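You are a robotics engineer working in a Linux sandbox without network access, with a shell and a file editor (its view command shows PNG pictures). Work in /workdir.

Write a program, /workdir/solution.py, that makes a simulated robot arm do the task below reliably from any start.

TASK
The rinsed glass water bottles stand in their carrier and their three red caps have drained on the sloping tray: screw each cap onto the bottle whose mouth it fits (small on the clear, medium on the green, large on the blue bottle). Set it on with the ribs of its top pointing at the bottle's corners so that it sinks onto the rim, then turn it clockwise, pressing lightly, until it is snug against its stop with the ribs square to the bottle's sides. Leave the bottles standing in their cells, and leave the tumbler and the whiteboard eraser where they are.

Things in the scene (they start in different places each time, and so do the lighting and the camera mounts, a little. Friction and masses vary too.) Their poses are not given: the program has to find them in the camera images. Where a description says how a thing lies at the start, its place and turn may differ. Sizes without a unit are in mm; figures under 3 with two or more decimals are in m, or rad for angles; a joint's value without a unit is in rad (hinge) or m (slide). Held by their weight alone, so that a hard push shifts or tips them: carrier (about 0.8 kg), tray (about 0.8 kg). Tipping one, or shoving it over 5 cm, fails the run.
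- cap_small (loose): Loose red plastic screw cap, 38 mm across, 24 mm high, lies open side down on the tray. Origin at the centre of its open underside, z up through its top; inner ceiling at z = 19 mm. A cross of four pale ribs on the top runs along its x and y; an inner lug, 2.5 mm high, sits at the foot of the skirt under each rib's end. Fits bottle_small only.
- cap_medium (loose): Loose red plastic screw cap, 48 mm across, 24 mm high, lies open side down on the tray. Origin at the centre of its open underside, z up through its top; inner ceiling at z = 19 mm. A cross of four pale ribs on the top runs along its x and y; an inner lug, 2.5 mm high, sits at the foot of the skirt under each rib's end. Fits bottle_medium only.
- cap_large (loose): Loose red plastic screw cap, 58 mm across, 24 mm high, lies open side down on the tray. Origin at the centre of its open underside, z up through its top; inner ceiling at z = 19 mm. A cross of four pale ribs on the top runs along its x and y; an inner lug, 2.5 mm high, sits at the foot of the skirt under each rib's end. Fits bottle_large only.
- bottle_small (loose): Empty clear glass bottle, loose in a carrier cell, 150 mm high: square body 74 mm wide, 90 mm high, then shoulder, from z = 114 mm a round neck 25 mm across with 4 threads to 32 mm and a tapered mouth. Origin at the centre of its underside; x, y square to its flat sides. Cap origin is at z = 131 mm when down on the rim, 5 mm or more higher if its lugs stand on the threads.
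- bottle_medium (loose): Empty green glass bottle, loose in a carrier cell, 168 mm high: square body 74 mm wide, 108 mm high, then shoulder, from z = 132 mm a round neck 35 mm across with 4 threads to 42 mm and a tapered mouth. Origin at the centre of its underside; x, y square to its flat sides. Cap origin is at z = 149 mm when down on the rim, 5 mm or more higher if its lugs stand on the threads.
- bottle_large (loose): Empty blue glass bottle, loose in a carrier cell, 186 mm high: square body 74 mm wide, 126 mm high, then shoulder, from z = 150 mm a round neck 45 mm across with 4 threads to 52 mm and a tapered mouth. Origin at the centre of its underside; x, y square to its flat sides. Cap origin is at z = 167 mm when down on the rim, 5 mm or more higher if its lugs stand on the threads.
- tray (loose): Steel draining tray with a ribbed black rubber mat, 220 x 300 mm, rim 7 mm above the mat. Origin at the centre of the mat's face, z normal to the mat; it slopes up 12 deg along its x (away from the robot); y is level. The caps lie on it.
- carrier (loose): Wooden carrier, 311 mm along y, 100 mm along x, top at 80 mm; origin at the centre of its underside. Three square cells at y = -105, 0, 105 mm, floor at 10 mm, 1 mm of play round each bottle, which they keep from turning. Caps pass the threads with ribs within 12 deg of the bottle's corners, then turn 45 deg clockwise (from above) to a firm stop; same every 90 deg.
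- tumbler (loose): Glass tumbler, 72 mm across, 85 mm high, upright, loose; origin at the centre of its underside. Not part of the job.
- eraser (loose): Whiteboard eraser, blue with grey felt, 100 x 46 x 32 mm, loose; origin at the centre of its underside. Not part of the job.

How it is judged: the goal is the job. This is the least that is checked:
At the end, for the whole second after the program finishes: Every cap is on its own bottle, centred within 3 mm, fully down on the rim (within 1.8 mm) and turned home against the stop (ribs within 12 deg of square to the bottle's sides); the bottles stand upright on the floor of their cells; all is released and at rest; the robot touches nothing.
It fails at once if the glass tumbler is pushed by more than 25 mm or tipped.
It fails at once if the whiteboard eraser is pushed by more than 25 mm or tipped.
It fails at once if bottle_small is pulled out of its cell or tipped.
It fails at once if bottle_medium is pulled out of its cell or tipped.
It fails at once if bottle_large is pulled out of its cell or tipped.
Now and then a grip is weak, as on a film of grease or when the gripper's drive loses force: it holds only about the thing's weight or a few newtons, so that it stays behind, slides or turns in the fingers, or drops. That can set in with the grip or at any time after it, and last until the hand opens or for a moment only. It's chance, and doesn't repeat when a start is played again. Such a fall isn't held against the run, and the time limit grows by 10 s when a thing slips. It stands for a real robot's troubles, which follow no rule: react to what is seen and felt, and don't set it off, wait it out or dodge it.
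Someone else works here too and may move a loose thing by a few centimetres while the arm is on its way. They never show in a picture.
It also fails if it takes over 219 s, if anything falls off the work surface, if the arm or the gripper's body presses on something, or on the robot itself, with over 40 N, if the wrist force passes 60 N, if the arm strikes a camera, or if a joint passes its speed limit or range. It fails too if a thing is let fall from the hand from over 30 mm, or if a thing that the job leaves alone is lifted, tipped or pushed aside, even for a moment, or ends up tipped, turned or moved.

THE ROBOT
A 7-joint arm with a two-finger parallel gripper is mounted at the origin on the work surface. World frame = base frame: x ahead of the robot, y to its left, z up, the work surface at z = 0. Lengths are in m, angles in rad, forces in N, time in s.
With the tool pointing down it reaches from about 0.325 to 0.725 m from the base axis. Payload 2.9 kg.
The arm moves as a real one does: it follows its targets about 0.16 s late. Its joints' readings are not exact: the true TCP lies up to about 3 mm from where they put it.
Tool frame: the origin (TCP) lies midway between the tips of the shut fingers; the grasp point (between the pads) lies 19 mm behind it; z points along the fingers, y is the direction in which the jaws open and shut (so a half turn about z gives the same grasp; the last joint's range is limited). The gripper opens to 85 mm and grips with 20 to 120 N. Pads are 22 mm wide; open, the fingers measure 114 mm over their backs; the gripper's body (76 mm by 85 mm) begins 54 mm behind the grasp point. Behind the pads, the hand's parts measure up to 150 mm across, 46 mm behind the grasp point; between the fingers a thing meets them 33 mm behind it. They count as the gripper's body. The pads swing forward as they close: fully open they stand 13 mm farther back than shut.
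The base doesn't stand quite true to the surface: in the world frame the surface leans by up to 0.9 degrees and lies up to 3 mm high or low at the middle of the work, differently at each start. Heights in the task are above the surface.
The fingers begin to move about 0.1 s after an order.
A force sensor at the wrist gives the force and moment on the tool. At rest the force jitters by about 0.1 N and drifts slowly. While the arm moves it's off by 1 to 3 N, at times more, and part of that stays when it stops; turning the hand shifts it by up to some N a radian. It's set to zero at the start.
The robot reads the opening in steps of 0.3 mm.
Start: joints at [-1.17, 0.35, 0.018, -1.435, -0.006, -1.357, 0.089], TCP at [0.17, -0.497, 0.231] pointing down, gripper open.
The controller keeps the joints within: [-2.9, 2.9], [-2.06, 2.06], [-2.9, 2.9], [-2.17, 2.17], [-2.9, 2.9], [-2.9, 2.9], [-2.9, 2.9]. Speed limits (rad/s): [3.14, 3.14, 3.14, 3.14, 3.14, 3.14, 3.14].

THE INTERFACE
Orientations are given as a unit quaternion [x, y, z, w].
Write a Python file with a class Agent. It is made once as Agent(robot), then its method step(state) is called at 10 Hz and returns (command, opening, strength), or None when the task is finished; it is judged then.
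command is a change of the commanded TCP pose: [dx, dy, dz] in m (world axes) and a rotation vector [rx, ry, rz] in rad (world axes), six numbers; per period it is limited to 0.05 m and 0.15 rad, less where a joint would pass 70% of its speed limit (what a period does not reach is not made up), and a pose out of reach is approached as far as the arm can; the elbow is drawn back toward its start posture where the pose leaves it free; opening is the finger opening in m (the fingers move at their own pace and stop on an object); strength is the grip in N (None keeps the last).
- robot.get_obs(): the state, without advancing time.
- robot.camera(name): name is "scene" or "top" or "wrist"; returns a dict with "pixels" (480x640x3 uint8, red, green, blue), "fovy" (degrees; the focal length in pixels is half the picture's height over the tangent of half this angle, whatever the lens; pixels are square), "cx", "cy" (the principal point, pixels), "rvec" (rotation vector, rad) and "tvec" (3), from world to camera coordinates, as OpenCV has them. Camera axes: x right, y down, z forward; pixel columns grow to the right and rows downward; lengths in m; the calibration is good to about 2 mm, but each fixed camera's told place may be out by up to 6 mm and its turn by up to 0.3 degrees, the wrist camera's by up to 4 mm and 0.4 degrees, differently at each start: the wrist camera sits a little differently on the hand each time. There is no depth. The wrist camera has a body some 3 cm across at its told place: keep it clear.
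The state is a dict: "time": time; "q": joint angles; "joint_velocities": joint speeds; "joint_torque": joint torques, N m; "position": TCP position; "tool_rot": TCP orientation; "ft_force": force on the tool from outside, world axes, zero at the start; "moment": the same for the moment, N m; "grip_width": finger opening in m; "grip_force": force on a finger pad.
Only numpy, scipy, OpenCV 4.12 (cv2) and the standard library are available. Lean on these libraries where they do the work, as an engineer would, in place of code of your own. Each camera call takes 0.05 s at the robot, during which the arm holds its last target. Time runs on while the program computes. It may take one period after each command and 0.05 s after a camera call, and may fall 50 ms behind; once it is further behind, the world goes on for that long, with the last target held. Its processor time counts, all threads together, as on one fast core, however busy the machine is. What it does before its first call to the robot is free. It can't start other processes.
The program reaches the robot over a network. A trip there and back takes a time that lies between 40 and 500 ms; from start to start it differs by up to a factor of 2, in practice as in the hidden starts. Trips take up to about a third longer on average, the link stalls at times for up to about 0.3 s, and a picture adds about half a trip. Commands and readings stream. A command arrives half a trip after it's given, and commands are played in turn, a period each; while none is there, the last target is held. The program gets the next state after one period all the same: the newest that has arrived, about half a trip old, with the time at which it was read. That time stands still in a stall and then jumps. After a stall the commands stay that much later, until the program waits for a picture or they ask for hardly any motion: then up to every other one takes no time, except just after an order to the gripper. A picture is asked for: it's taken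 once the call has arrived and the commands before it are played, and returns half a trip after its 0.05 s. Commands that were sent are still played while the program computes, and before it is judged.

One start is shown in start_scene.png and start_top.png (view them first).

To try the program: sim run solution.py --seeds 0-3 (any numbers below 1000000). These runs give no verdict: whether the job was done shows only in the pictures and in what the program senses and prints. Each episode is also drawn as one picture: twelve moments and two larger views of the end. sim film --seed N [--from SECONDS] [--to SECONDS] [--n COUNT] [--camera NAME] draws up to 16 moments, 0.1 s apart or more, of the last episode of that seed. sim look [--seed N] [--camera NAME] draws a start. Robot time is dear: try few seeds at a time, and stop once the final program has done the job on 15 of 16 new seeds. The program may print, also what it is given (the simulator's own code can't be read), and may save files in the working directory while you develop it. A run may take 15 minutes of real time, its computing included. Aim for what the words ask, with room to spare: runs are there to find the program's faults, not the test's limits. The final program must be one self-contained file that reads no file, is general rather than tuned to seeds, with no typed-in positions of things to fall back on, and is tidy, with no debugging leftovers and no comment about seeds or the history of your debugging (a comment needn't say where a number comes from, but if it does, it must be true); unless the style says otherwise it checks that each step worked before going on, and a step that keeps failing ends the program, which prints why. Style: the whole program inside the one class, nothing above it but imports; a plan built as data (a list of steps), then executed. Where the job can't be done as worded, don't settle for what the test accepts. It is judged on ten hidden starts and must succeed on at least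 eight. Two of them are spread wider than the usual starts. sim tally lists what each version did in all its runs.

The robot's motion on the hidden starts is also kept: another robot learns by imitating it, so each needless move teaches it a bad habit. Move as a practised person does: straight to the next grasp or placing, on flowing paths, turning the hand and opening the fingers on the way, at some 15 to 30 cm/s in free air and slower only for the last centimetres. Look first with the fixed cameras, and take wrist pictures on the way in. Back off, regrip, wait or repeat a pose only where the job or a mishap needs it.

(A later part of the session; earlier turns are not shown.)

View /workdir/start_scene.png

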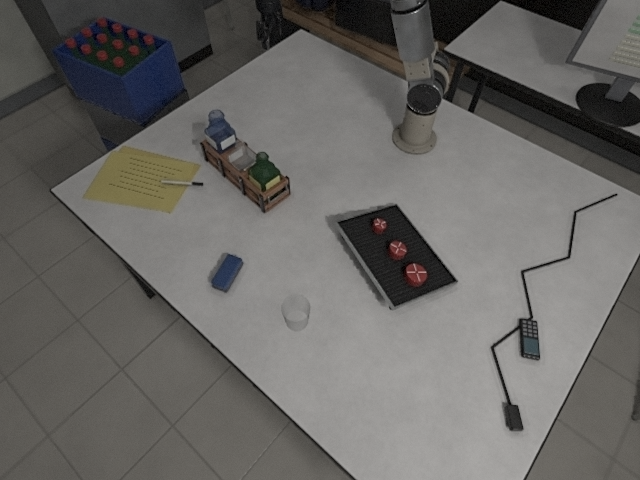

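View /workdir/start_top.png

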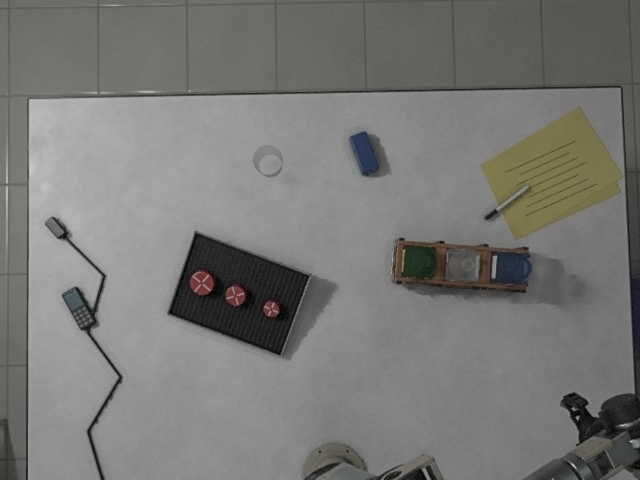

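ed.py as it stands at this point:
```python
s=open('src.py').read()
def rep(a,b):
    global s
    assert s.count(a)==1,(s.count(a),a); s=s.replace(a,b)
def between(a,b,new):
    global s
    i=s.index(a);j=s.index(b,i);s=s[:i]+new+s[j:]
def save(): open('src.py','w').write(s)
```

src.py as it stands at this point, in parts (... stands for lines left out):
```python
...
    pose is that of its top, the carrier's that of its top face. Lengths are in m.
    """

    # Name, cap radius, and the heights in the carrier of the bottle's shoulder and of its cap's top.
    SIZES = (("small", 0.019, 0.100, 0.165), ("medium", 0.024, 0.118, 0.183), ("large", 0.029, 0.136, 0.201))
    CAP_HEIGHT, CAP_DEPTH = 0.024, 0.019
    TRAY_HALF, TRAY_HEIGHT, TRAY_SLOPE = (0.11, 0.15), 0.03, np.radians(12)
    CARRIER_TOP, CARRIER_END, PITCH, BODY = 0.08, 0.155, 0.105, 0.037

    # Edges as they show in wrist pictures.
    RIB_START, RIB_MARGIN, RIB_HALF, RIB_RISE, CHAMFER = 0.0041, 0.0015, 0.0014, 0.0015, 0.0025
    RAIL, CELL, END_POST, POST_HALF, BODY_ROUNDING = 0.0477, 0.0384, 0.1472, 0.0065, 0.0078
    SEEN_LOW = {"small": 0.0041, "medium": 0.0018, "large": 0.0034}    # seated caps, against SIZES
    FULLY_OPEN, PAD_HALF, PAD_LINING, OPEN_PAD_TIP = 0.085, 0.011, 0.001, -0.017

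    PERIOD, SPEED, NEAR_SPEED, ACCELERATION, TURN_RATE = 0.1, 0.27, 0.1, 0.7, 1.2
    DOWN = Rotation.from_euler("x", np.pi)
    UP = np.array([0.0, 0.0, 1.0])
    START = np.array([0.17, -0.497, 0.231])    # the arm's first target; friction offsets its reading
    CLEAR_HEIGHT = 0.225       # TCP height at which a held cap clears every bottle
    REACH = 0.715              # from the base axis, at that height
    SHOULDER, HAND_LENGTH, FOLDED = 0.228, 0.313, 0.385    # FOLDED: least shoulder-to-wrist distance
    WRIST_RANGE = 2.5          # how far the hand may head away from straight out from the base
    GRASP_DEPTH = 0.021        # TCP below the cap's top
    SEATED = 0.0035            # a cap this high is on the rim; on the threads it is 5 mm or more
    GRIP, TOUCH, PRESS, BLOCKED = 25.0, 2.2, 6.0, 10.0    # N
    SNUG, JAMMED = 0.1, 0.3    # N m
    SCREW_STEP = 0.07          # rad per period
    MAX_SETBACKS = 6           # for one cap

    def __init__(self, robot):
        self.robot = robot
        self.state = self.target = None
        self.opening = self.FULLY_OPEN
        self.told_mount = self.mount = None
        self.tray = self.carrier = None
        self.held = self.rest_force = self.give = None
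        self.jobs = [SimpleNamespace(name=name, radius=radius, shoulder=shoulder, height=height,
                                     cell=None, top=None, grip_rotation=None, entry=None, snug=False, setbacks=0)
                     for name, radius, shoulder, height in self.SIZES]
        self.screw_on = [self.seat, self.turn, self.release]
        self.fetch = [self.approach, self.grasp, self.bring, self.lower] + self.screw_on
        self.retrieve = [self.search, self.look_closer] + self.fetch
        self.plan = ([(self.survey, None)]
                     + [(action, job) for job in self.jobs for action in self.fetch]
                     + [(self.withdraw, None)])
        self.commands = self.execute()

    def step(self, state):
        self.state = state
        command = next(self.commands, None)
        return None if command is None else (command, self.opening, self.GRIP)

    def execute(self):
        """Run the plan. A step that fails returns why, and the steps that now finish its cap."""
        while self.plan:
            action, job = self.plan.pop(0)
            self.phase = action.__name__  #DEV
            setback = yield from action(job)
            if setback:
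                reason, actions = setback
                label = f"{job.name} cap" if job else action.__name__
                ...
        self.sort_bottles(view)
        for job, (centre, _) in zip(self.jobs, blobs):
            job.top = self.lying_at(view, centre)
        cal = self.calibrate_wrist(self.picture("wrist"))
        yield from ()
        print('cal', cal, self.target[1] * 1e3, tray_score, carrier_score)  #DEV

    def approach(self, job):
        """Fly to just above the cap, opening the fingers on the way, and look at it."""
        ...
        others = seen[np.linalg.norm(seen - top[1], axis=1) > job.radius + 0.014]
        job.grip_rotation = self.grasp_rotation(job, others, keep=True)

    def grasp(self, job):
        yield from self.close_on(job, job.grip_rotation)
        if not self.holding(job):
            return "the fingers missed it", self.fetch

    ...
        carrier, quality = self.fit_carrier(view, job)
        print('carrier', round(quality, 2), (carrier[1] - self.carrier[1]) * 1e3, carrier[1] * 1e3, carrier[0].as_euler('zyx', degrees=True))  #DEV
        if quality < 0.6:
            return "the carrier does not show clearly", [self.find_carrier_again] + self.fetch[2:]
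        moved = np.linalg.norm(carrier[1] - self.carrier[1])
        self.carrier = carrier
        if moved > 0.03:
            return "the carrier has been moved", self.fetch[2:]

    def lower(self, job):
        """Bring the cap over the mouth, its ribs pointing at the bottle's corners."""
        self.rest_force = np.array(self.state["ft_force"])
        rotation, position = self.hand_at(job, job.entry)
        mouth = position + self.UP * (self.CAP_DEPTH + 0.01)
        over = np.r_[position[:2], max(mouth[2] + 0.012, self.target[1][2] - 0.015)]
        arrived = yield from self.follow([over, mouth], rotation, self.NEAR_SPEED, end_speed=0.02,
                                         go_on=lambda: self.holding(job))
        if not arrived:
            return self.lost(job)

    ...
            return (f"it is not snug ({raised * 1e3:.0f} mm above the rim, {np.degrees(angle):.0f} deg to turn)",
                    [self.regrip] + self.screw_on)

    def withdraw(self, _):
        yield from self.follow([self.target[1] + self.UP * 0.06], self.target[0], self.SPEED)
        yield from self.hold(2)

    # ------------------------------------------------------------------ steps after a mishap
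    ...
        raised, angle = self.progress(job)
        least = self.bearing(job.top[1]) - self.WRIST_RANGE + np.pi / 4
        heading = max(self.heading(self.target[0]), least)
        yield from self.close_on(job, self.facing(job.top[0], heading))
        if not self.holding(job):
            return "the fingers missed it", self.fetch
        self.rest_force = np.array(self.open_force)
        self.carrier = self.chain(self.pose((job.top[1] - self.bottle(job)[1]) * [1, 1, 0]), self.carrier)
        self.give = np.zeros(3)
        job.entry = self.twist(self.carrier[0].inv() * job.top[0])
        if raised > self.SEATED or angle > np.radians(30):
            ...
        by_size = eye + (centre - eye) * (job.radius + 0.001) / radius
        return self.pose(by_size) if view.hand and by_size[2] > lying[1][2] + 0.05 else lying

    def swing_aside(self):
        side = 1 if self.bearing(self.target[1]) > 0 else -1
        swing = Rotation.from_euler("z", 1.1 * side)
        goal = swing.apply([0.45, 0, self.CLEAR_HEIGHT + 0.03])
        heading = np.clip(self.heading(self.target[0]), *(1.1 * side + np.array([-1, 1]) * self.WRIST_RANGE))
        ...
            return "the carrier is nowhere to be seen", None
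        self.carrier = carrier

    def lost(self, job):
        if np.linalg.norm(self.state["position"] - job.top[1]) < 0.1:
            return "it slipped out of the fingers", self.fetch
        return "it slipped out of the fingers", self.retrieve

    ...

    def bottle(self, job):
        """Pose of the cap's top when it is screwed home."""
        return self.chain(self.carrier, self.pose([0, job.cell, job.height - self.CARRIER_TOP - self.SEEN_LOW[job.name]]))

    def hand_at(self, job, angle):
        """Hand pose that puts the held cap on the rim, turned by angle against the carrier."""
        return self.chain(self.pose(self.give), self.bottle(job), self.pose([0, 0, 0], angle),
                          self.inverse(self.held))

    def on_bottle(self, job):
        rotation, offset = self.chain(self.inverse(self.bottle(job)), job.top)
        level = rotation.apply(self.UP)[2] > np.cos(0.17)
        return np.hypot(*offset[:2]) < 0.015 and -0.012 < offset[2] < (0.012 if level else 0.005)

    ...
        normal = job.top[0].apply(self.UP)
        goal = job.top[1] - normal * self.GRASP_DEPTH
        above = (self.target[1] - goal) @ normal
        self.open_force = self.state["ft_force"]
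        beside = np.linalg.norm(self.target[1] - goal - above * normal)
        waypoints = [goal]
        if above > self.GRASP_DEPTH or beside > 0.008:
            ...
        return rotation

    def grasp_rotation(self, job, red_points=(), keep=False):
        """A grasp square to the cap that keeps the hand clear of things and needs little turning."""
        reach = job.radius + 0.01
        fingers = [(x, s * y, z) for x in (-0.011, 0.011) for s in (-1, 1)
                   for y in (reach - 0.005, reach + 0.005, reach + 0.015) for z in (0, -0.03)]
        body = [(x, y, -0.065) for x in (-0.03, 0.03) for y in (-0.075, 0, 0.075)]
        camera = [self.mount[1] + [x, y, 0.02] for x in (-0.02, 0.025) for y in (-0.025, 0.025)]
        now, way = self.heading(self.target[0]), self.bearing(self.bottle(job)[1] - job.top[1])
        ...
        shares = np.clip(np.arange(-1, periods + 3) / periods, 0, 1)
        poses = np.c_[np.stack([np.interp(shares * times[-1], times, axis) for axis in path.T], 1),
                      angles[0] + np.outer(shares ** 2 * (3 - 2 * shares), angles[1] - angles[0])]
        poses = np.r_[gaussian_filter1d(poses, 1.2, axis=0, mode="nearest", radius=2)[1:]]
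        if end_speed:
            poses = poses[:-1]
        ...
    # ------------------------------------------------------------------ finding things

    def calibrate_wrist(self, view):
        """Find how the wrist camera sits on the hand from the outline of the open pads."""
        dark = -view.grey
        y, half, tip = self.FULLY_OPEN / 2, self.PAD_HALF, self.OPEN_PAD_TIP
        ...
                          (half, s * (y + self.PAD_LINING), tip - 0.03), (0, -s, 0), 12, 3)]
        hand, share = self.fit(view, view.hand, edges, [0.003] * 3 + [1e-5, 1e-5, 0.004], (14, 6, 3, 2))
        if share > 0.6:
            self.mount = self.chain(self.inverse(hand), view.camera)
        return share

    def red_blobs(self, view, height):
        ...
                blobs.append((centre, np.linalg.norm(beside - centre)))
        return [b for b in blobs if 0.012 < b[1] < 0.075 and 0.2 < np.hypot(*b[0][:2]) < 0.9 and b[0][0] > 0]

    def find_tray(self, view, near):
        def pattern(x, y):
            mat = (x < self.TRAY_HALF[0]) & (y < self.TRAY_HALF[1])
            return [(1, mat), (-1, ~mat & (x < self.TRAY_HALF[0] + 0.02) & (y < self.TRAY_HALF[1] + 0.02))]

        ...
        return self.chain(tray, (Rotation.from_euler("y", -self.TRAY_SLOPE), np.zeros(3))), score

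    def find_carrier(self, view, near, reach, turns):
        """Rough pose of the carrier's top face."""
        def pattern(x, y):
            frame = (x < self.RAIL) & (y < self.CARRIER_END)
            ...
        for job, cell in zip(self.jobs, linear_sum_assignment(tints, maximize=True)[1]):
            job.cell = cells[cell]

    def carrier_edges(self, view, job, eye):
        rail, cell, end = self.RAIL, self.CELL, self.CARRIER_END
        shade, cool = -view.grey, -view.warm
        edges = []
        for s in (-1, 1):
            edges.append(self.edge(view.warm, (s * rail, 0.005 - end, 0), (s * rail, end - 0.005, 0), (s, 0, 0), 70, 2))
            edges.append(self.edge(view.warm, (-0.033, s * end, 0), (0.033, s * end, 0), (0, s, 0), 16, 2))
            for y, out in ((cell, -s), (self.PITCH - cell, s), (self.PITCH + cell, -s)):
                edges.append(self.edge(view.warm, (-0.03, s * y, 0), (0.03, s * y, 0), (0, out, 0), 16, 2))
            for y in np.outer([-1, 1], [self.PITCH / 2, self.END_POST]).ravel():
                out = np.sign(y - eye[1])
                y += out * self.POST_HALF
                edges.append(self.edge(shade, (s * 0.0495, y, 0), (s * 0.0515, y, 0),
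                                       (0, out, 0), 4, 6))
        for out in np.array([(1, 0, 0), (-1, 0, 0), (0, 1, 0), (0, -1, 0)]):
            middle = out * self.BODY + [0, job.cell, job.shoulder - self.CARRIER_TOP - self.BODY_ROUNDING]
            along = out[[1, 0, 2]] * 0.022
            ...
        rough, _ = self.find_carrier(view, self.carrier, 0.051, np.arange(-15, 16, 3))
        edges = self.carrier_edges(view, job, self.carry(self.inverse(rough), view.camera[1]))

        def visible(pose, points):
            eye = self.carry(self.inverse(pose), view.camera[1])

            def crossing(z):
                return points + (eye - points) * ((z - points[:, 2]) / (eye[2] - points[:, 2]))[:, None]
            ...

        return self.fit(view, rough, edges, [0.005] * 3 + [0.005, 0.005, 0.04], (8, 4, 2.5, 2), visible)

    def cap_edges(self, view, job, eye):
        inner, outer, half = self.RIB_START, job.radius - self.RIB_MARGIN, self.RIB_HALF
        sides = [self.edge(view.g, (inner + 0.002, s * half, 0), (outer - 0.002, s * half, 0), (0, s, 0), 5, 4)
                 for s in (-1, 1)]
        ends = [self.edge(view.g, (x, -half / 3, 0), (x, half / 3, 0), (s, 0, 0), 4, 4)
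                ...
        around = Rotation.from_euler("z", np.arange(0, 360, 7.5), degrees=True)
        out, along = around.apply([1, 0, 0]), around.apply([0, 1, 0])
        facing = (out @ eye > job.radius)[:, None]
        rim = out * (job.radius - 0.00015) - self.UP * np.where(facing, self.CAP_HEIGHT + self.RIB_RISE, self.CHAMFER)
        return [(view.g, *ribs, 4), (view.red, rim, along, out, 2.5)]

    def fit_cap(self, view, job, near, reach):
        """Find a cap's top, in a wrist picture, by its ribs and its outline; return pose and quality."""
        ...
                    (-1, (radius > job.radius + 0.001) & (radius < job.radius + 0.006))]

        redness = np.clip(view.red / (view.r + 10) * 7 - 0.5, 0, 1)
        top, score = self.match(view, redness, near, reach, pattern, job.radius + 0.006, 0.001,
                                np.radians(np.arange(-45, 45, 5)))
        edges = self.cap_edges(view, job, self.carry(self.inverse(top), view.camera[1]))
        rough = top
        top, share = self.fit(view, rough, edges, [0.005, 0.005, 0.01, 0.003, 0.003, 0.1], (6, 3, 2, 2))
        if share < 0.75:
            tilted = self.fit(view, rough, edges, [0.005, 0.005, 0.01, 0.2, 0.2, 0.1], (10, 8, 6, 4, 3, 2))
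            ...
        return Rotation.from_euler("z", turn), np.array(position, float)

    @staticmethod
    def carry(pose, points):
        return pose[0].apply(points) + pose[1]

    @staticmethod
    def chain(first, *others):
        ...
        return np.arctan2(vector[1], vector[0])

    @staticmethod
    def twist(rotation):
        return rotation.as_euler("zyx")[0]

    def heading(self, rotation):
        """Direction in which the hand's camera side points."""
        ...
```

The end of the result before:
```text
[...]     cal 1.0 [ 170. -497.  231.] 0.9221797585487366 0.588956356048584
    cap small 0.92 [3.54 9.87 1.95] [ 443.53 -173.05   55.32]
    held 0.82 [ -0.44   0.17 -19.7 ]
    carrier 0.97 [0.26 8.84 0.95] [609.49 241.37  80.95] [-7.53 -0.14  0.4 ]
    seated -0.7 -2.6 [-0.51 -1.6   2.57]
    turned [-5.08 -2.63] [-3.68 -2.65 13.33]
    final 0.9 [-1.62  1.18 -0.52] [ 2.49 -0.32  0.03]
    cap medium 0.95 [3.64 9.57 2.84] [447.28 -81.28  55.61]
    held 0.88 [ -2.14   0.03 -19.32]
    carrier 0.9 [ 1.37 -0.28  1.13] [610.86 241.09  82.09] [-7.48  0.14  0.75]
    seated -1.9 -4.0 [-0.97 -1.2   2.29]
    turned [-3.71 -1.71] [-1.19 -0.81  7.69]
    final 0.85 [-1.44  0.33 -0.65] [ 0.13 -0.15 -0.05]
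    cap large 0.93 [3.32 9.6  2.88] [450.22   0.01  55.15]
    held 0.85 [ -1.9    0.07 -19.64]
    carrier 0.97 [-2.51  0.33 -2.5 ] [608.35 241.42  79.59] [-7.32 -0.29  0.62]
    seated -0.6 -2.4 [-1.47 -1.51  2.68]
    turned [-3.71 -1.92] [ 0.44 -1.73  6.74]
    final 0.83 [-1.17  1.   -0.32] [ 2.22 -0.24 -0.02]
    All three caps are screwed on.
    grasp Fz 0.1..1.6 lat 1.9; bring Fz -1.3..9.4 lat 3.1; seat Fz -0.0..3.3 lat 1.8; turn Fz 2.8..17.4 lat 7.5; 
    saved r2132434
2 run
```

```bash
cd /workdir; python - <<'E'
import cv2,numpy as np,glob
f=sorted(glob.glob('looks/t*.png'))[:30]
I=[cv2.resize(cv2.imread(x)[90:440,40:620],None,fx=.62,fy=.62,interpolation=cv2.INTER_AREA) for x in f]
cv2.imwrite('m.png',np.vstack([np.hstack(I[i:i+5]) for i in range(0,30,5)]))
E
```

View /workdir/m.png

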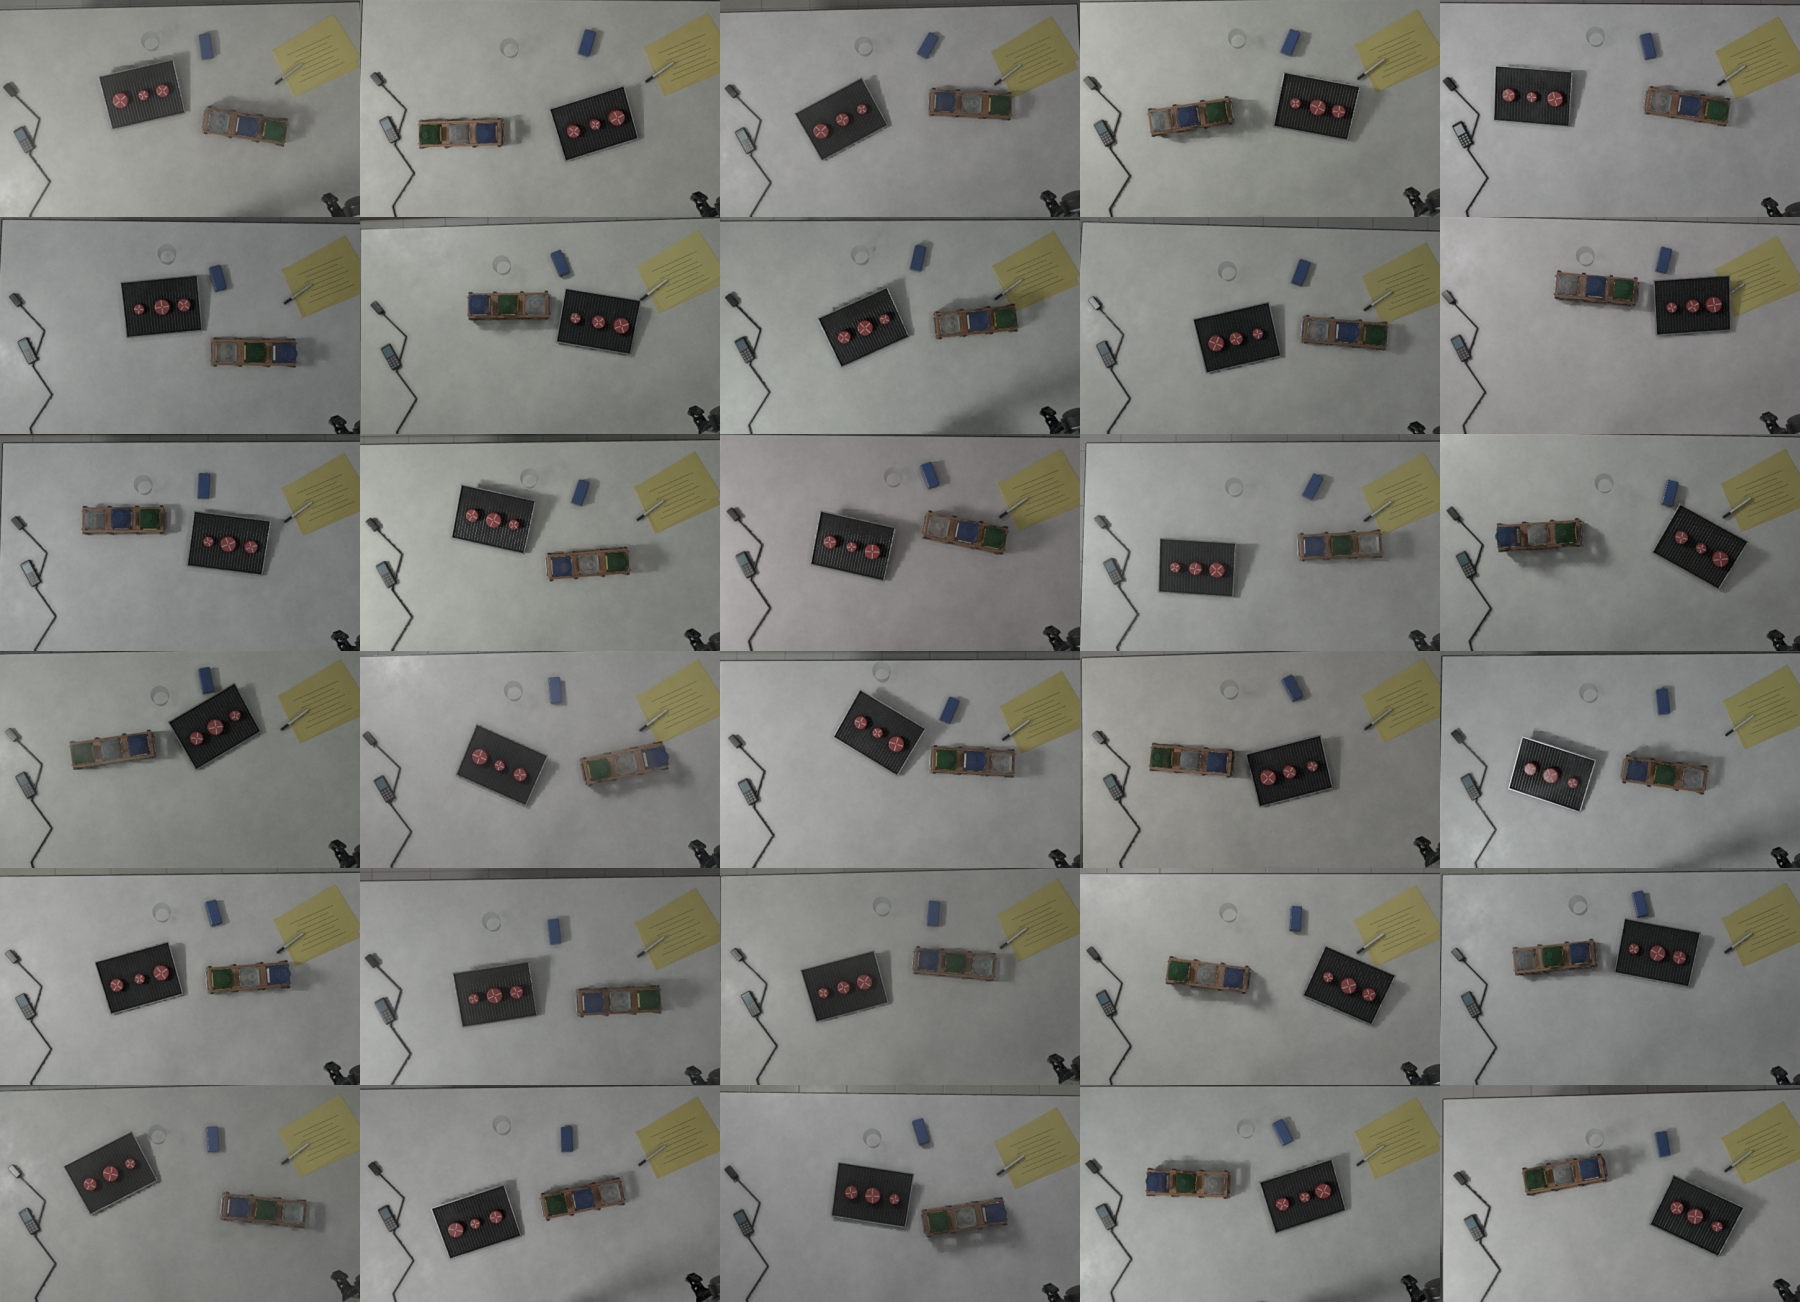

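```bash
cd /workdir; python - <<'E'
from ed import *
import ed
between("    # Name, cap radius","    def step(self, state):",'''    # Name, cap radius, and the heights in the carrier of the bottle's shoulder and of its cap's top.
    SIZES = (("small", 0.019, 0.100, 0.165), ("medium", 0.024, 0.118, 0.183), ("large", 0.029, 0.136, 0.201))
    CAP_HEIGHT, CAP_DEPTH = 0.024, 0.019
    TRAY_HALF, TRAY_HEIGHT, TRAY_SLOPE = (0.11, 0.15), 0.03, np.radians(12)
    CARRIER_TOP, CARRIER_END, PITCH, BODY = 0.08, 0.155, 0.105, 0.037

    # Edges of a cap, of the carrier and of the open pads, as they show in wrist pictures.
    RIB_START, RIB_MARGIN, RIB_HALF, RIB_RISE = 0.0041, 0.0015, 0.0014, 0.0015
    CHAMFER, SKIRT_INSET = 0.0025, 0.00015
    RAIL, CELL, BODY_ROUNDING = 0.0477, 0.0384, 0.0078
    END_POST, POST_HALF, POST_SPAN = 0.1472, 0.0065, (0.0495, 0.0515)
    FULLY_OPEN, PAD_HALF, PAD_LINING, OPEN_PAD_TIP = 0.085, 0.011, 0.001, -0.017
    SEEN_LOW = {"small": 0.0041, "medium": 0.0018, "large": 0.0034}    # seated caps measure this far below SIZES

    PERIOD, SPEED, NEAR_SPEED, ACCELERATION, TURN_RATE = 0.1, 0.27, 0.1, 0.7, 1.2
    SCREW_STEP = 0.07          # rad per period
    DOWN = Rotation.from_euler("x", np.pi)
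    UP = np.array([0.0, 0.0, 1.0])
    START = np.array([0.17, -0.497, 0.231])    # the arm's first target, from which commands are reckoned
    CLEAR_HEIGHT = 0.225       # TCP height at which a held cap clears every bottle
    REACH = 0.715              # from the base axis, at that height
    SHOULDER, HAND_LENGTH, FOLDED = 0.228, 0.313, 0.385    # FOLDED: least shoulder-to-wrist distance
    WRIST_RANGE = 2.5          # how far the hand may head away from straight out from the base
    GRASP_DEPTH = 0.021        # TCP below the cap's top
    SEATED = 0.0035            # a cap up to this high is on the rim; on the threads it is 5 mm or more
    GRIP, TOUCH, PRESS, BLOCKED = 25.0, 2.2, 6.0, 10.0    # N
    SNUG, JAMMED = 0.1, 0.3    # N m
    MAX_SETBACKS = 6           # for one cap

    def __init__(self, robot):
        self.robot = robot
        self.state = self.target = None
        self.opening = self.FULLY_OPEN
        self.told_mount = self.mount = None    # the wrist camera's pose on the hand
        self.tray = self.carrier = None
        self.held = None                       # the cap's pose in the hand
        self.rest_force = None                 # the force reading without contact
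        self.give = np.zeros(3)                # how far the hand yields sideways to the neck
        self.jobs = [SimpleNamespace(name=name, radius=radius, shoulder=shoulder, height=height, cell=None,
                                     top=None, grip_rotation=None, entry=None, snug=False, setbacks=0)
                     for name, radius, shoulder, height in self.SIZES]
        self.screw_on = [self.seat, self.turn, self.release]
        self.deliver = [self.bring, self.lower] + self.screw_on
        self.fetch = [self.approach, self.grasp] + self.deliver
        self.retrieve = [self.search, self.look_closer] + self.fetch
        self.plan = ([(self.survey, None)]
                     + [(action, job) for job in self.jobs for action in self.fetch]
                     + [(self.withdraw, None)])
        self.commands = self.execute()

''')
ed.s=ed.s.replace("self.fetch[2:]","self.deliver")
rep('''            setback = yield from action(job)
''','''            setback = yield from action(job)
''')
rep('''        cal = self.calibrate_wrist(self.picture("wrist"))
        yield from ()
        print('cal', cal, self.target[1] * 1e3, tray_score, carrier_score)  #DEV
''','''        self.calibrate_wrist(self.picture("wrist"))
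        yield from ()    # a step without motion
''')
rep('''            self.mount = self.chain(self.inverse(hand), view.camera)
        return share
''','''            self.mount = self.chain(self.inverse(hand), view.camera)
''')
rep('"""Find how the wrist camera sits on the hand from the outline of the open pads."""','"""Correct the wrist camera\'s told place on the hand, if the open pads show clearly."""')
rep('''    def grasp(self, job):
''','''    def grasp(self, job):
        """Take the cap by its skirt."""
''')
rep('''    def withdraw(self, _):
''','''    def withdraw(self, _):
        """Lift the open hand clear of the last cap."""
''')
rep('''        yield from self.close_on(job, self.facing(job.top[0], heading))
        if not self.holding(job):
            return "the fingers missed it", self.fetch
        self.rest_force = np.array(self.open_force)
        self.carrier = self.chain(self.pose((job.top[1] - self.bottle(job)[1]) * [1, 1, 0]), self.carrier)
''','''        self.rest_force = np.array(self.state["ft_force"])
        yield from self.close_on(job, self.facing(job.top[0], heading))
        if not self.holding(job):
            return "the fingers missed it", self.fetch
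        foot, neck = (self.carry(top, -self.CAP_HEIGHT * self.UP) for top in (job.top, self.bottle(job)))
        self.carrier = self.chain(self.pose((foot - neck) * [1, 1, 0]), self.carrier)
''')
rep('''        self.open_force = self.state["ft_force"]
''','')
rep('''    def swing_aside(self):
''','''    def swing_aside(self):
        """Take the arm out of the top camera's way."""
''')
rep('''    def lost(self, job):
''','''    def lost(self, job):
        """The setback for a cap that has left the fingers: it stayed behind, or must be looked for."""
''')
rep('''        return self.chain(self.carrier, self.pose([0, job.cell, job.height - self.CARRIER_TOP - self.SEEN_LOW[job.name]]))
''','''        height = job.height - self.CARRIER_TOP - self.SEEN_LOW[job.name]
        return self.chain(self.carrier, self.pose([0, job.cell, height]))
''')
rep('''    def on_bottle(self, job):
''','''    def on_bottle(self, job):
        """Whether the cap, as last seen, is over its bottle's neck and not perched askew."""
''')
rep('''        """A grasp square to the cap that keeps the hand clear of things and needs little turning."""
''','''        """A grasp square to the cap that keeps the hand clear of things and needs little turning.

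        With keep, the hand is there already, and red_points, seen from there, stand for the other caps.
        """
''')
rep("poses = np.r_[gaussian_filter1d(poses, 1.2, axis=0, mode=\"nearest\", radius=2)[1:]]","poses = gaussian_filter1d(poses, 1.2, axis=0, mode=\"nearest\", radius=2)[1:]")
rep('''    def find_tray(self, view, near):
''','''    def find_tray(self, view, near):
        """Pose of the tray's dark mat, and how well it matches."""
''')
rep('"""Rough pose of the carrier\'s top face."""','"""Rough pose of the carrier\'s top face, and how well it matches."""')
rep('''    def carrier_edges(self, view, job, eye):
''','''    def carrier_edges(self, view, job, eye):
        """Model edges of the carrier's rails, bars and posts, and of the shoulder of the job's bottle."""
''')
rep('''            edges.append(self.edge(view.warm, (s * rail, 0.005 - end, 0), (s * rail, end - 0.005, 0), (s, 0, 0), 70, 2))
''','''            edges.append(self.edge(view.warm, (s * rail, 0.005 - end, 0), (s * rail, end - 0.005, 0),
                                   (s, 0, 0), 70, 2))
''')
rep('''                y += out * self.POST_HALF
                edges.append(self.edge(shade, (s * 0.0495, y, 0), (s * 0.0515, y, 0),
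                                       (0, out, 0), 4, 6))
''','''                ends = [(s * x, y + out * self.POST_HALF, 0) for x in self.POST_SPAN]
                edges.append(self.edge(shade, *ends, (0, out, 0), 4, 6))
''')
rep('''        def visible(pose, points):
''','''        def visible(pose, points):
            """Which points are hidden neither by a bottle nor by the hand and its cap."""
''')
rep('''    def cap_edges(self, view, job, eye):
''','''    def cap_edges(self, view, job, eye):
        """Model edges of a cap's ribs and of its outline as seen from the eye."""
''')
rep('''        rim = out * (job.radius - 0.00015) - self.UP * np.where(facing, self.CAP_HEIGHT + self.RIB_RISE, self.CHAMFER)
        return [(view.g, *ribs, 4), (view.red, rim, along, out, 2.5)]
''','''        depth = np.where(facing, self.CAP_HEIGHT + self.RIB_RISE, self.CHAMFER)
        outline = out * (job.radius - self.SKIRT_INSET) - self.UP * depth
        return [(view.g, *ribs, 4), (view.red, outline, along, out, 2.5)]
''')
rep('''        top, score = self.match(view, redness, near, reach, pattern, job.radius + 0.006, 0.001,
                                np.radians(np.arange(-45, 45, 5)))
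        edges = self.cap_edges(view, job, self.carry(self.inverse(top), view.camera[1]))
        rough = top
''','''        rough, score = self.match(view, redness, near, reach, pattern, job.radius + 0.006, 0.001,
                                  np.radians(np.arange(-45, 45, 5)))
        edges = self.cap_edges(view, job, self.carry(self.inverse(rough), view.camera[1]))
''')
rep('''    def twist(rotation):
''','''    def twist(rotation):
        """The turn about z that a rotation holds."""
''')
rep('''    def carry(pose, points):
''','''    def carry(pose, points):
        """Points given in the pose's frame, in the frame that the pose is given in."""
''')
save()
E
cat > mk.sh <<'E'
grep -v '#DEV' src.py > solution.py; cat src.py dev.part > dev.py
E
sh mk.sh; awk 'length>116{print FILENAME": "FNR": "length}' solution.py; python -m pyflakes solution.py; python -c "import solution"; sed -n 1,310p solution.py
```

```text
from types import SimpleNamespace

import cv2
import numpy as np
from scipy.ndimage import gaussian_filter1d
from scipy.optimize import least_squares, linear_sum_assignment
from scipy.spatial.transform import Rotation


class Agent:
    """Screws three caps onto their bottles.

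    The top camera gives the layout. On the way in, one wrist picture locates each cap, and another
    locates the held cap and the carrier together. Seating and turning go by feel, and a picture
    between the opened fingers checks the result. A pose is a pair (rotation, position); a cap's
    pose is that of its top, the carrier's that of its top face. Lengths are in m.
    """

    # Name, cap radius, and the heights in the carrier of the bottle's shoulder and of its cap's top.
    SIZES = (("small", 0.019, 0.100, 0.165), ("medium", 0.024, 0.118, 0.183), ("large", 0.029, 0.136, 0.201))
    CAP_HEIGHT, CAP_DEPTH = 0.024, 0.019
    TRAY_HALF, TRAY_HEIGHT, TRAY_SLOPE = (0.11, 0.15), 0.03, np.radians(12)
    CARRIER_TOP, CARRIER_END, PITCH, BODY = 0.08, 0.155, 0.105, 0.037

    # Edges of a cap, of the carrier and of the open pads, as they show in wrist pictures.
    RIB_START, RIB_MARGIN, RIB_HALF, RIB_RISE = 0.0041, 0.0015, 0.0014, 0.0015
    CHAMFER, SKIRT_INSET = 0.0025, 0.00015
    RAIL, CELL, BODY_ROUNDING = 0.0477, 0.0384, 0.0078
    END_POST, POST_HALF, POST_SPAN = 0.1472, 0.0065, (0.0495, 0.0515)
    FULLY_OPEN, PAD_HALF, PAD_LINING, OPEN_PAD_TIP = 0.085, 0.011, 0.001, -0.017
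    SEEN_LOW = {"small": 0.0041, "medium": 0.0018, "large": 0.0034}    # seated caps measure this far below SIZES

    PERIOD, SPEED, NEAR_SPEED, ACCELERATION, TURN_RATE = 0.1, 0.27, 0.1, 0.7, 1.2
    SCREW_STEP = 0.07          # rad per period
    DOWN = Rotation.from_euler("x", np.pi)
    UP = np.array([0.0, 0.0, 1.0])
    START = np.array([0.17, -0.497, 0.231])    # the arm's first target, from which commands are reckoned
    CLEAR_HEIGHT = 0.225       # TCP height at which a held cap clears every bottle
    REACH = 0.715              # from the base axis, at that height
    SHOULDER, HAND_LENGTH, FOLDED = 0.228, 0.313, 0.385    # FOLDED: least shoulder-to-wrist distance
    WRIST_RANGE = 2.5          # how far the hand may head away from straight out from the base
    GRASP_DEPTH = 0.021        # TCP below the cap's top
    SEATED = 0.0035            # a cap up to this high is on the rim; on the threads it is 5 mm or more
    GRIP, TOUCH, PRESS, BLOCKED = 25.0, 2.2, 6.0, 10.0    # N
    SNUG, JAMMED = 0.1, 0.3    # N m
    MAX_SETBACKS = 6           # for one cap

    def __init__(self, robot):
        self.robot = robot
        self.state = self.target = None
        self.opening = self.FULLY_OPEN
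        self.told_mount = self.mount = None    # the wrist camera's pose on the hand
        self.tray = self.carrier = None
        self.held = None                       # the cap's pose in the hand
        self.rest_force = None                 # the force reading without contact
        self.give = np.zeros(3)                # how far the hand yields sideways to the neck
        self.jobs = [SimpleNamespace(name=name, radius=radius, shoulder=shoulder, height=height, cell=None,
                                     top=None, grip_rotation=None, entry=None, snug=False, setbacks=0)
                     for name, radius, shoulder, height in self.SIZES]
        self.screw_on = [self.seat, self.turn, self.release]
        self.deliver = [self.bring, self.lower] + self.screw_on
        self.fetch = [self.approach, self.grasp] + self.deliver
        self.retrieve = [self.search, self.look_closer] + self.fetch
        self.plan = ([(self.survey, None)]
                     + [(action, job) for job in self.jobs for action in self.fetch]
                     + [(self.withdraw, None)])
        self.commands = self.execute()

    def step(self, state):
        self.state = state
        command = next(self.commands, None)
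        return None if command is None else (command, self.opening, self.GRIP)

    def execute(self):
        """Run the plan. A step that fails returns why, and the steps that now finish its cap."""
        while self.plan:
            action, job = self.plan.pop(0)
            setback = yield from action(job)
            if setback:
                reason, actions = setback
                label = f"{job.name} cap" if job else action.__name__
                if not actions or job.setbacks == self.MAX_SETBACKS:
                    print(f"Giving up, {label}: {reason}.")
                    return
                print(f"{self.state['time']:.1f} s, {label}: {reason}.")
                job.setbacks += 1
                self.plan = [(a, job) for a in actions] + [s for s in self.plan if s[1] is not job]
        print("All three caps are screwed on.")

    # ------------------------------------------------------------------ steps

    def survey(self, _):
        """Find the caps, tray and carrier from above, and how the wrist camera sits on the hand."""
        self.target = (self.facing(Rotation.identity(), self.heading(self.measured()[0])), self.START)
        self.resync()
        view = self.picture("top")
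        blobs = sorted(self.red_blobs(view, self.TRAY_HEIGHT + self.CAP_HEIGHT), key=lambda b: b[1])
        if len(blobs) < len(self.jobs):
            return "the three caps are not in view", None
        self.tray, tray_score = self.find_tray(view, np.median([b[0] for b in blobs], 0))
        blobs = [b for b in blobs if self.over_tray(b[0])]
        middle = self.pose([*view.camera[1][:2], self.CARRIER_TOP])
        self.carrier, carrier_score = self.find_carrier(view, middle, 0.5, np.arange(-60, 61, 4))
        if tray_score < 0.4 or carrier_score < 0.15 or len(blobs) != len(self.jobs):
            return "the carrier, or the tray with three caps, is not in view", None
        self.sort_bottles(view)
        for job, (centre, _) in zip(self.jobs, blobs):
            job.top = self.lying_at(view, centre)
        self.calibrate_wrist(self.picture("wrist"))
        yield from ()    # a step without motion

    def approach(self, job):
        """Fly to just above the cap, opening the fingers on the way, and look at it."""
        rotation = self.grasp_rotation(job)
        above = job.top[1] + job.top[0].apply([0, 0, 0.03])
        yield from self.fly([*self.way_out(), above], rotation, opening=2 * job.radius + 0.02)
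        view = self.picture("wrist")
        self.resync()
        top, quality = self.fit_cap(view, job, job.top, 0.06)
        if quality < 0.6 or abs(self.carry(self.inverse(job.top), top[1])[2]) > 0.02:
            return "it is not where it was", self.retrieve
        job.top = top
        if self.on_bottle(job):
            return "it lies on its bottle", [self.regrip] + self.screw_on
        rows, columns = np.nonzero(view.red[::6, ::6] > 25)
        seen = self.on_plane(view, 6.0 * np.c_[columns, rows], top[1][2])
        others = seen[np.linalg.norm(seen - top[1], axis=1) > job.radius + 0.014]
        job.grip_rotation = self.grasp_rotation(job, others, keep=True)

    def grasp(self, job):
        """Take the cap by its skirt."""
        yield from self.close_on(job, job.grip_rotation)
        if not self.holding(job):
            return "the fingers missed it", self.fetch

    def bring(self, job):
        """Carry the cap to where the wrist camera sees both it and its bottle, and look."""
        self.give = np.zeros(3)
        heading = self.heading(self.target[0])
        way, azimuth = self.bearing(self.bottle(job)[1] - job.top[1]), self.bearing(self.bottle(job)[1])

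        def lookout(entry):
            rotation, position = self.hand_at(job, entry)
            return rotation, np.r_[(position - rotation.apply([0.05, 0, 0]))[:2], self.CLEAR_HEIGHT]

        def awkwardness(entry):
            rotation, position = lookout(entry)
            new = self.heading(rotation)
            overturned = max(new - azimuth, azimuth - new + np.pi / 4) > self.WRIST_RANGE
            stretch = max(np.hypot(*position[:2]) - self.REACH, 0)
            return 10 * overturned + 100 * stretch + abs(new - way) + 0.7 * abs(new - heading)

        job.entry = min(np.radians([45, 135, 225, 315]), key=awkwardness)
        rotation, position = lookout(job.entry)
        if not (yield from self.fly([*self.way_out(), position], rotation, go_on=lambda: self.holding(job))):
            return self.lost(job)
        view = self.picture("wrist")
        self.resync()
        if not self.holding(job):
            return self.lost(job)
        self.held = self.fit_held_cap(view, job)
        carrier, quality = self.fit_carrier(view, job)
        if quality < 0.6:
            return "the carrier does not show clearly", [self.find_carrier_again] + self.deliver
        moved = np.linalg.norm(carrier[1] - self.carrier[1])
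        self.carrier = carrier
        if moved > 0.03:
            return "the carrier has been moved", self.deliver

    def lower(self, job):
        """Bring the cap over the mouth, its ribs pointing at the bottle's corners."""
        self.rest_force = np.array(self.state["ft_force"])
        rotation, position = self.hand_at(job, job.entry)
        mouth = position + self.UP * (self.CAP_DEPTH + 0.01)
        over = np.r_[position[:2], max(mouth[2] + 0.012, self.target[1][2] - 0.015)]
        arrived = yield from self.follow([over, mouth], rotation, self.NEAR_SPEED, end_speed=0.02,
                                         go_on=lambda: self.holding(job))
        if not arrived:
            return self.lost(job)

    def seat(self, job):
        """Sink the cap until the rim pushes back."""
        while self.holding(job):
            force = self.feel()
            rotation, position = self.hand_at(job, job.entry)
            ordered, height = self.target[1][2] - position[2], self.state["position"][2] - position[2]
            if force > self.TOUCH and height < self.SEATED:
                return None
            if force > self.BLOCKED:
                yield self.go((rotation, position + self.UP * height))
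                if height > self.CAP_DEPTH - 0.005:
                    return "it stands on the mouth", self.deliver
                return "it does not sink onto the rim", [self.release]
            if ordered < 0 and self.state["grip_force"] < 0.8 * self.GRIP:
                return "the grip is weak", [self.release]
            if ordered < -0.005:
                slid = self.held[1][2] - self.fit_held_cap(self.picture("wrist"), job)[1][2]
                if slid > 0.0015:
                    return "it slides in the fingers", [self.release]
                return "the rim is not under it", self.deliver
            sink = np.clip(0.4 * (ordered + 0.0005), 0.00018, 0.0022)
            yield self.go((rotation, position + self.UP * (ordered - sink)))
        return "it slipped out of the fingers", [self.release]

    def turn(self, job):
        """Turn clockwise, pressing lightly, until the stop is felt; then take the strain off."""
        angle = job.entry
        home = np.floor((job.entry + np.radians(15)) / (np.pi / 2)) * np.pi / 2
        rest_moment, rate, rim, job.snug = self.state["moment"][2], 0.0, np.inf, False

        def press_at(angle):
            nonlocal rim
            relief = 0.001 * (1 - rate / self.SCREW_STEP)    # the arm presses harder while it turns slowly
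            lift = np.clip(0.00013 * (self.feel() - self.PRESS) + relief, -0.0015, 0.002)
            rotation, position = self.hand_at(job, angle)
            rim = min(rim, self.state["position"][2] - position[2])
            return self.go((rotation, position + self.UP * (rim + lift)))

        while angle > home - np.radians(10) and self.holding(job):
            rate = np.clip(0.4 * (angle - home + np.radians(2.5)), 0.004, min(self.SCREW_STEP, rate + 0.02))
            angle -= rate
            yield press_at(angle)
            reached = angle + self.twist(self.measured()[0] * self.target[0].inv())
            limit = self.SNUG if reached < home + np.radians(8) else self.JAMMED
            if self.state["moment"][2] - rest_moment > limit:
                job.snug = True
                eased = reached + np.radians(2)
                for share in (0.4, 0.8, 1, 1):
                    yield press_at(angle + share * (eased - angle))
                break

    def release(self, job):
        """Let go, and check between the open fingers that the cap is down and home."""
        self.opening = 2 * job.radius + 0.02
        yield from self.hold(2)
        view = self.picture("wrist")
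        top, quality = self.fit_cap(view, job, self.bottle(job), 0.02)
        if quality < 0.5:
            return "it is not on its bottle", self.retrieve
        job.top = top
        if not self.on_bottle(job):
            return "it lies askew on its bottle", self.fetch
        raised, angle = self.progress(job)
        if raised > self.SEATED or angle > np.radians(7) or not job.snug:
            return (f"it is not snug ({raised * 1e3:.0f} mm above the rim, {np.degrees(angle):.0f} deg to turn)",
                    [self.regrip] + self.screw_on)

    def withdraw(self, _):
        """Lift the open hand clear of the last cap."""
        yield from self.follow([self.target[1] + self.UP * 0.06], self.target[0], self.SPEED)
        yield from self.hold(2)

    # ------------------------------------------------------------------ steps after a mishap

    def regrip(self, job):
        """Take a new hold of a cap that lies on its bottle; line it up if it is not yet caught."""
        raised, angle = self.progress(job)
        least = self.bearing(job.top[1]) - self.WRIST_RANGE + np.pi / 4
        heading = max(self.heading(self.target[0]), least)
        self.rest_force = np.array(self.state["ft_force"])
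        yield from self.close_on(job, self.facing(job.top[0], heading))
        if not self.holding(job):
            return "the fingers missed it", self.fetch
        foot, neck = (self.carry(top, -self.CAP_HEIGHT * self.UP) for top in (job.top, self.bottle(job)))
        self.carrier = self.chain(self.pose((foot - neck) * [1, 1, 0]), self.carrier)
        self.give = np.zeros(3)
        job.entry = self.twist(self.carrier[0].inv() * job.top[0])
        if raised > self.SEATED or angle > np.radians(30):
            job.entry = (np.floor(job.entry / (np.pi / 2)) + 0.5) * np.pi / 2
            rotation, position = self.hand_at(job, job.entry)
            yield from self.follow([position + self.UP * (max(raised, 0) + 0.001)], rotation, self.NEAR_SPEED)

    def search(self, job):
        """Find a lost cap, below the hand or else from above, swinging the arm aside if it hides it."""
        yield from self.follow([self.target[1], *self.way_out()], self.target[0], self.SPEED,
                               opening=self.FULLY_OPEN)
        for camera, aside in (("wrist", False), ("top", False), ("top", True)):
            if aside:
                yield from self.swing_aside()
            stray = self.stray_cap(self.picture(camera), job)
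            if stray:
                job.top = stray
                return None
        return "it is nowhere to be seen", None

    def look_closer(self, job):
        """From a safe height, find on what and how a lost cap lies."""
        azimuth = self.bearing(job.top[1])
        heading = np.clip(self.heading(self.target[0]), azimuth - np.pi / 2, azimuth + np.pi / 2)
        rotation = self.facing(Rotation.identity(), heading)
        position = np.r_[(job.top[1] - rotation.apply([0.04, 0, 0]))[:2], self.CLEAR_HEIGHT]
        yield from self.fly([*self.way_out(), position], rotation)
        view = self.picture("wrist")
        stray = self.stray_cap(view, job)
        if not stray:
            return "it is not where it was seen", self.retrieve
        top, quality = self.fit_swung_cap(view, job, stray, 0.02, np.eye(3)[:2])
        if quality < 0.6:
            return "it has come to rest on its side or upside down", None
        job.top = top

    def stray_cap(self, view, job):
        """Rough pose of the largest red patch that is not one of the other caps, or None."""
        eye = view.camera[1]
        strays = self.red_blobs(view, self.CAP_HEIGHT)
        for other in self.jobs:
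            if other is not job and other.top[1][2] < eye[2]:
                scale = (eye[2] - self.CAP_HEIGHT) / (eye[2] - other.top[1][2])
                shadow = eye + scale * (other.top[1] - eye)
                strays = [s for s in strays if np.linalg.norm(s[0] - shadow) > scale * (other.radius + 0.012)]
```

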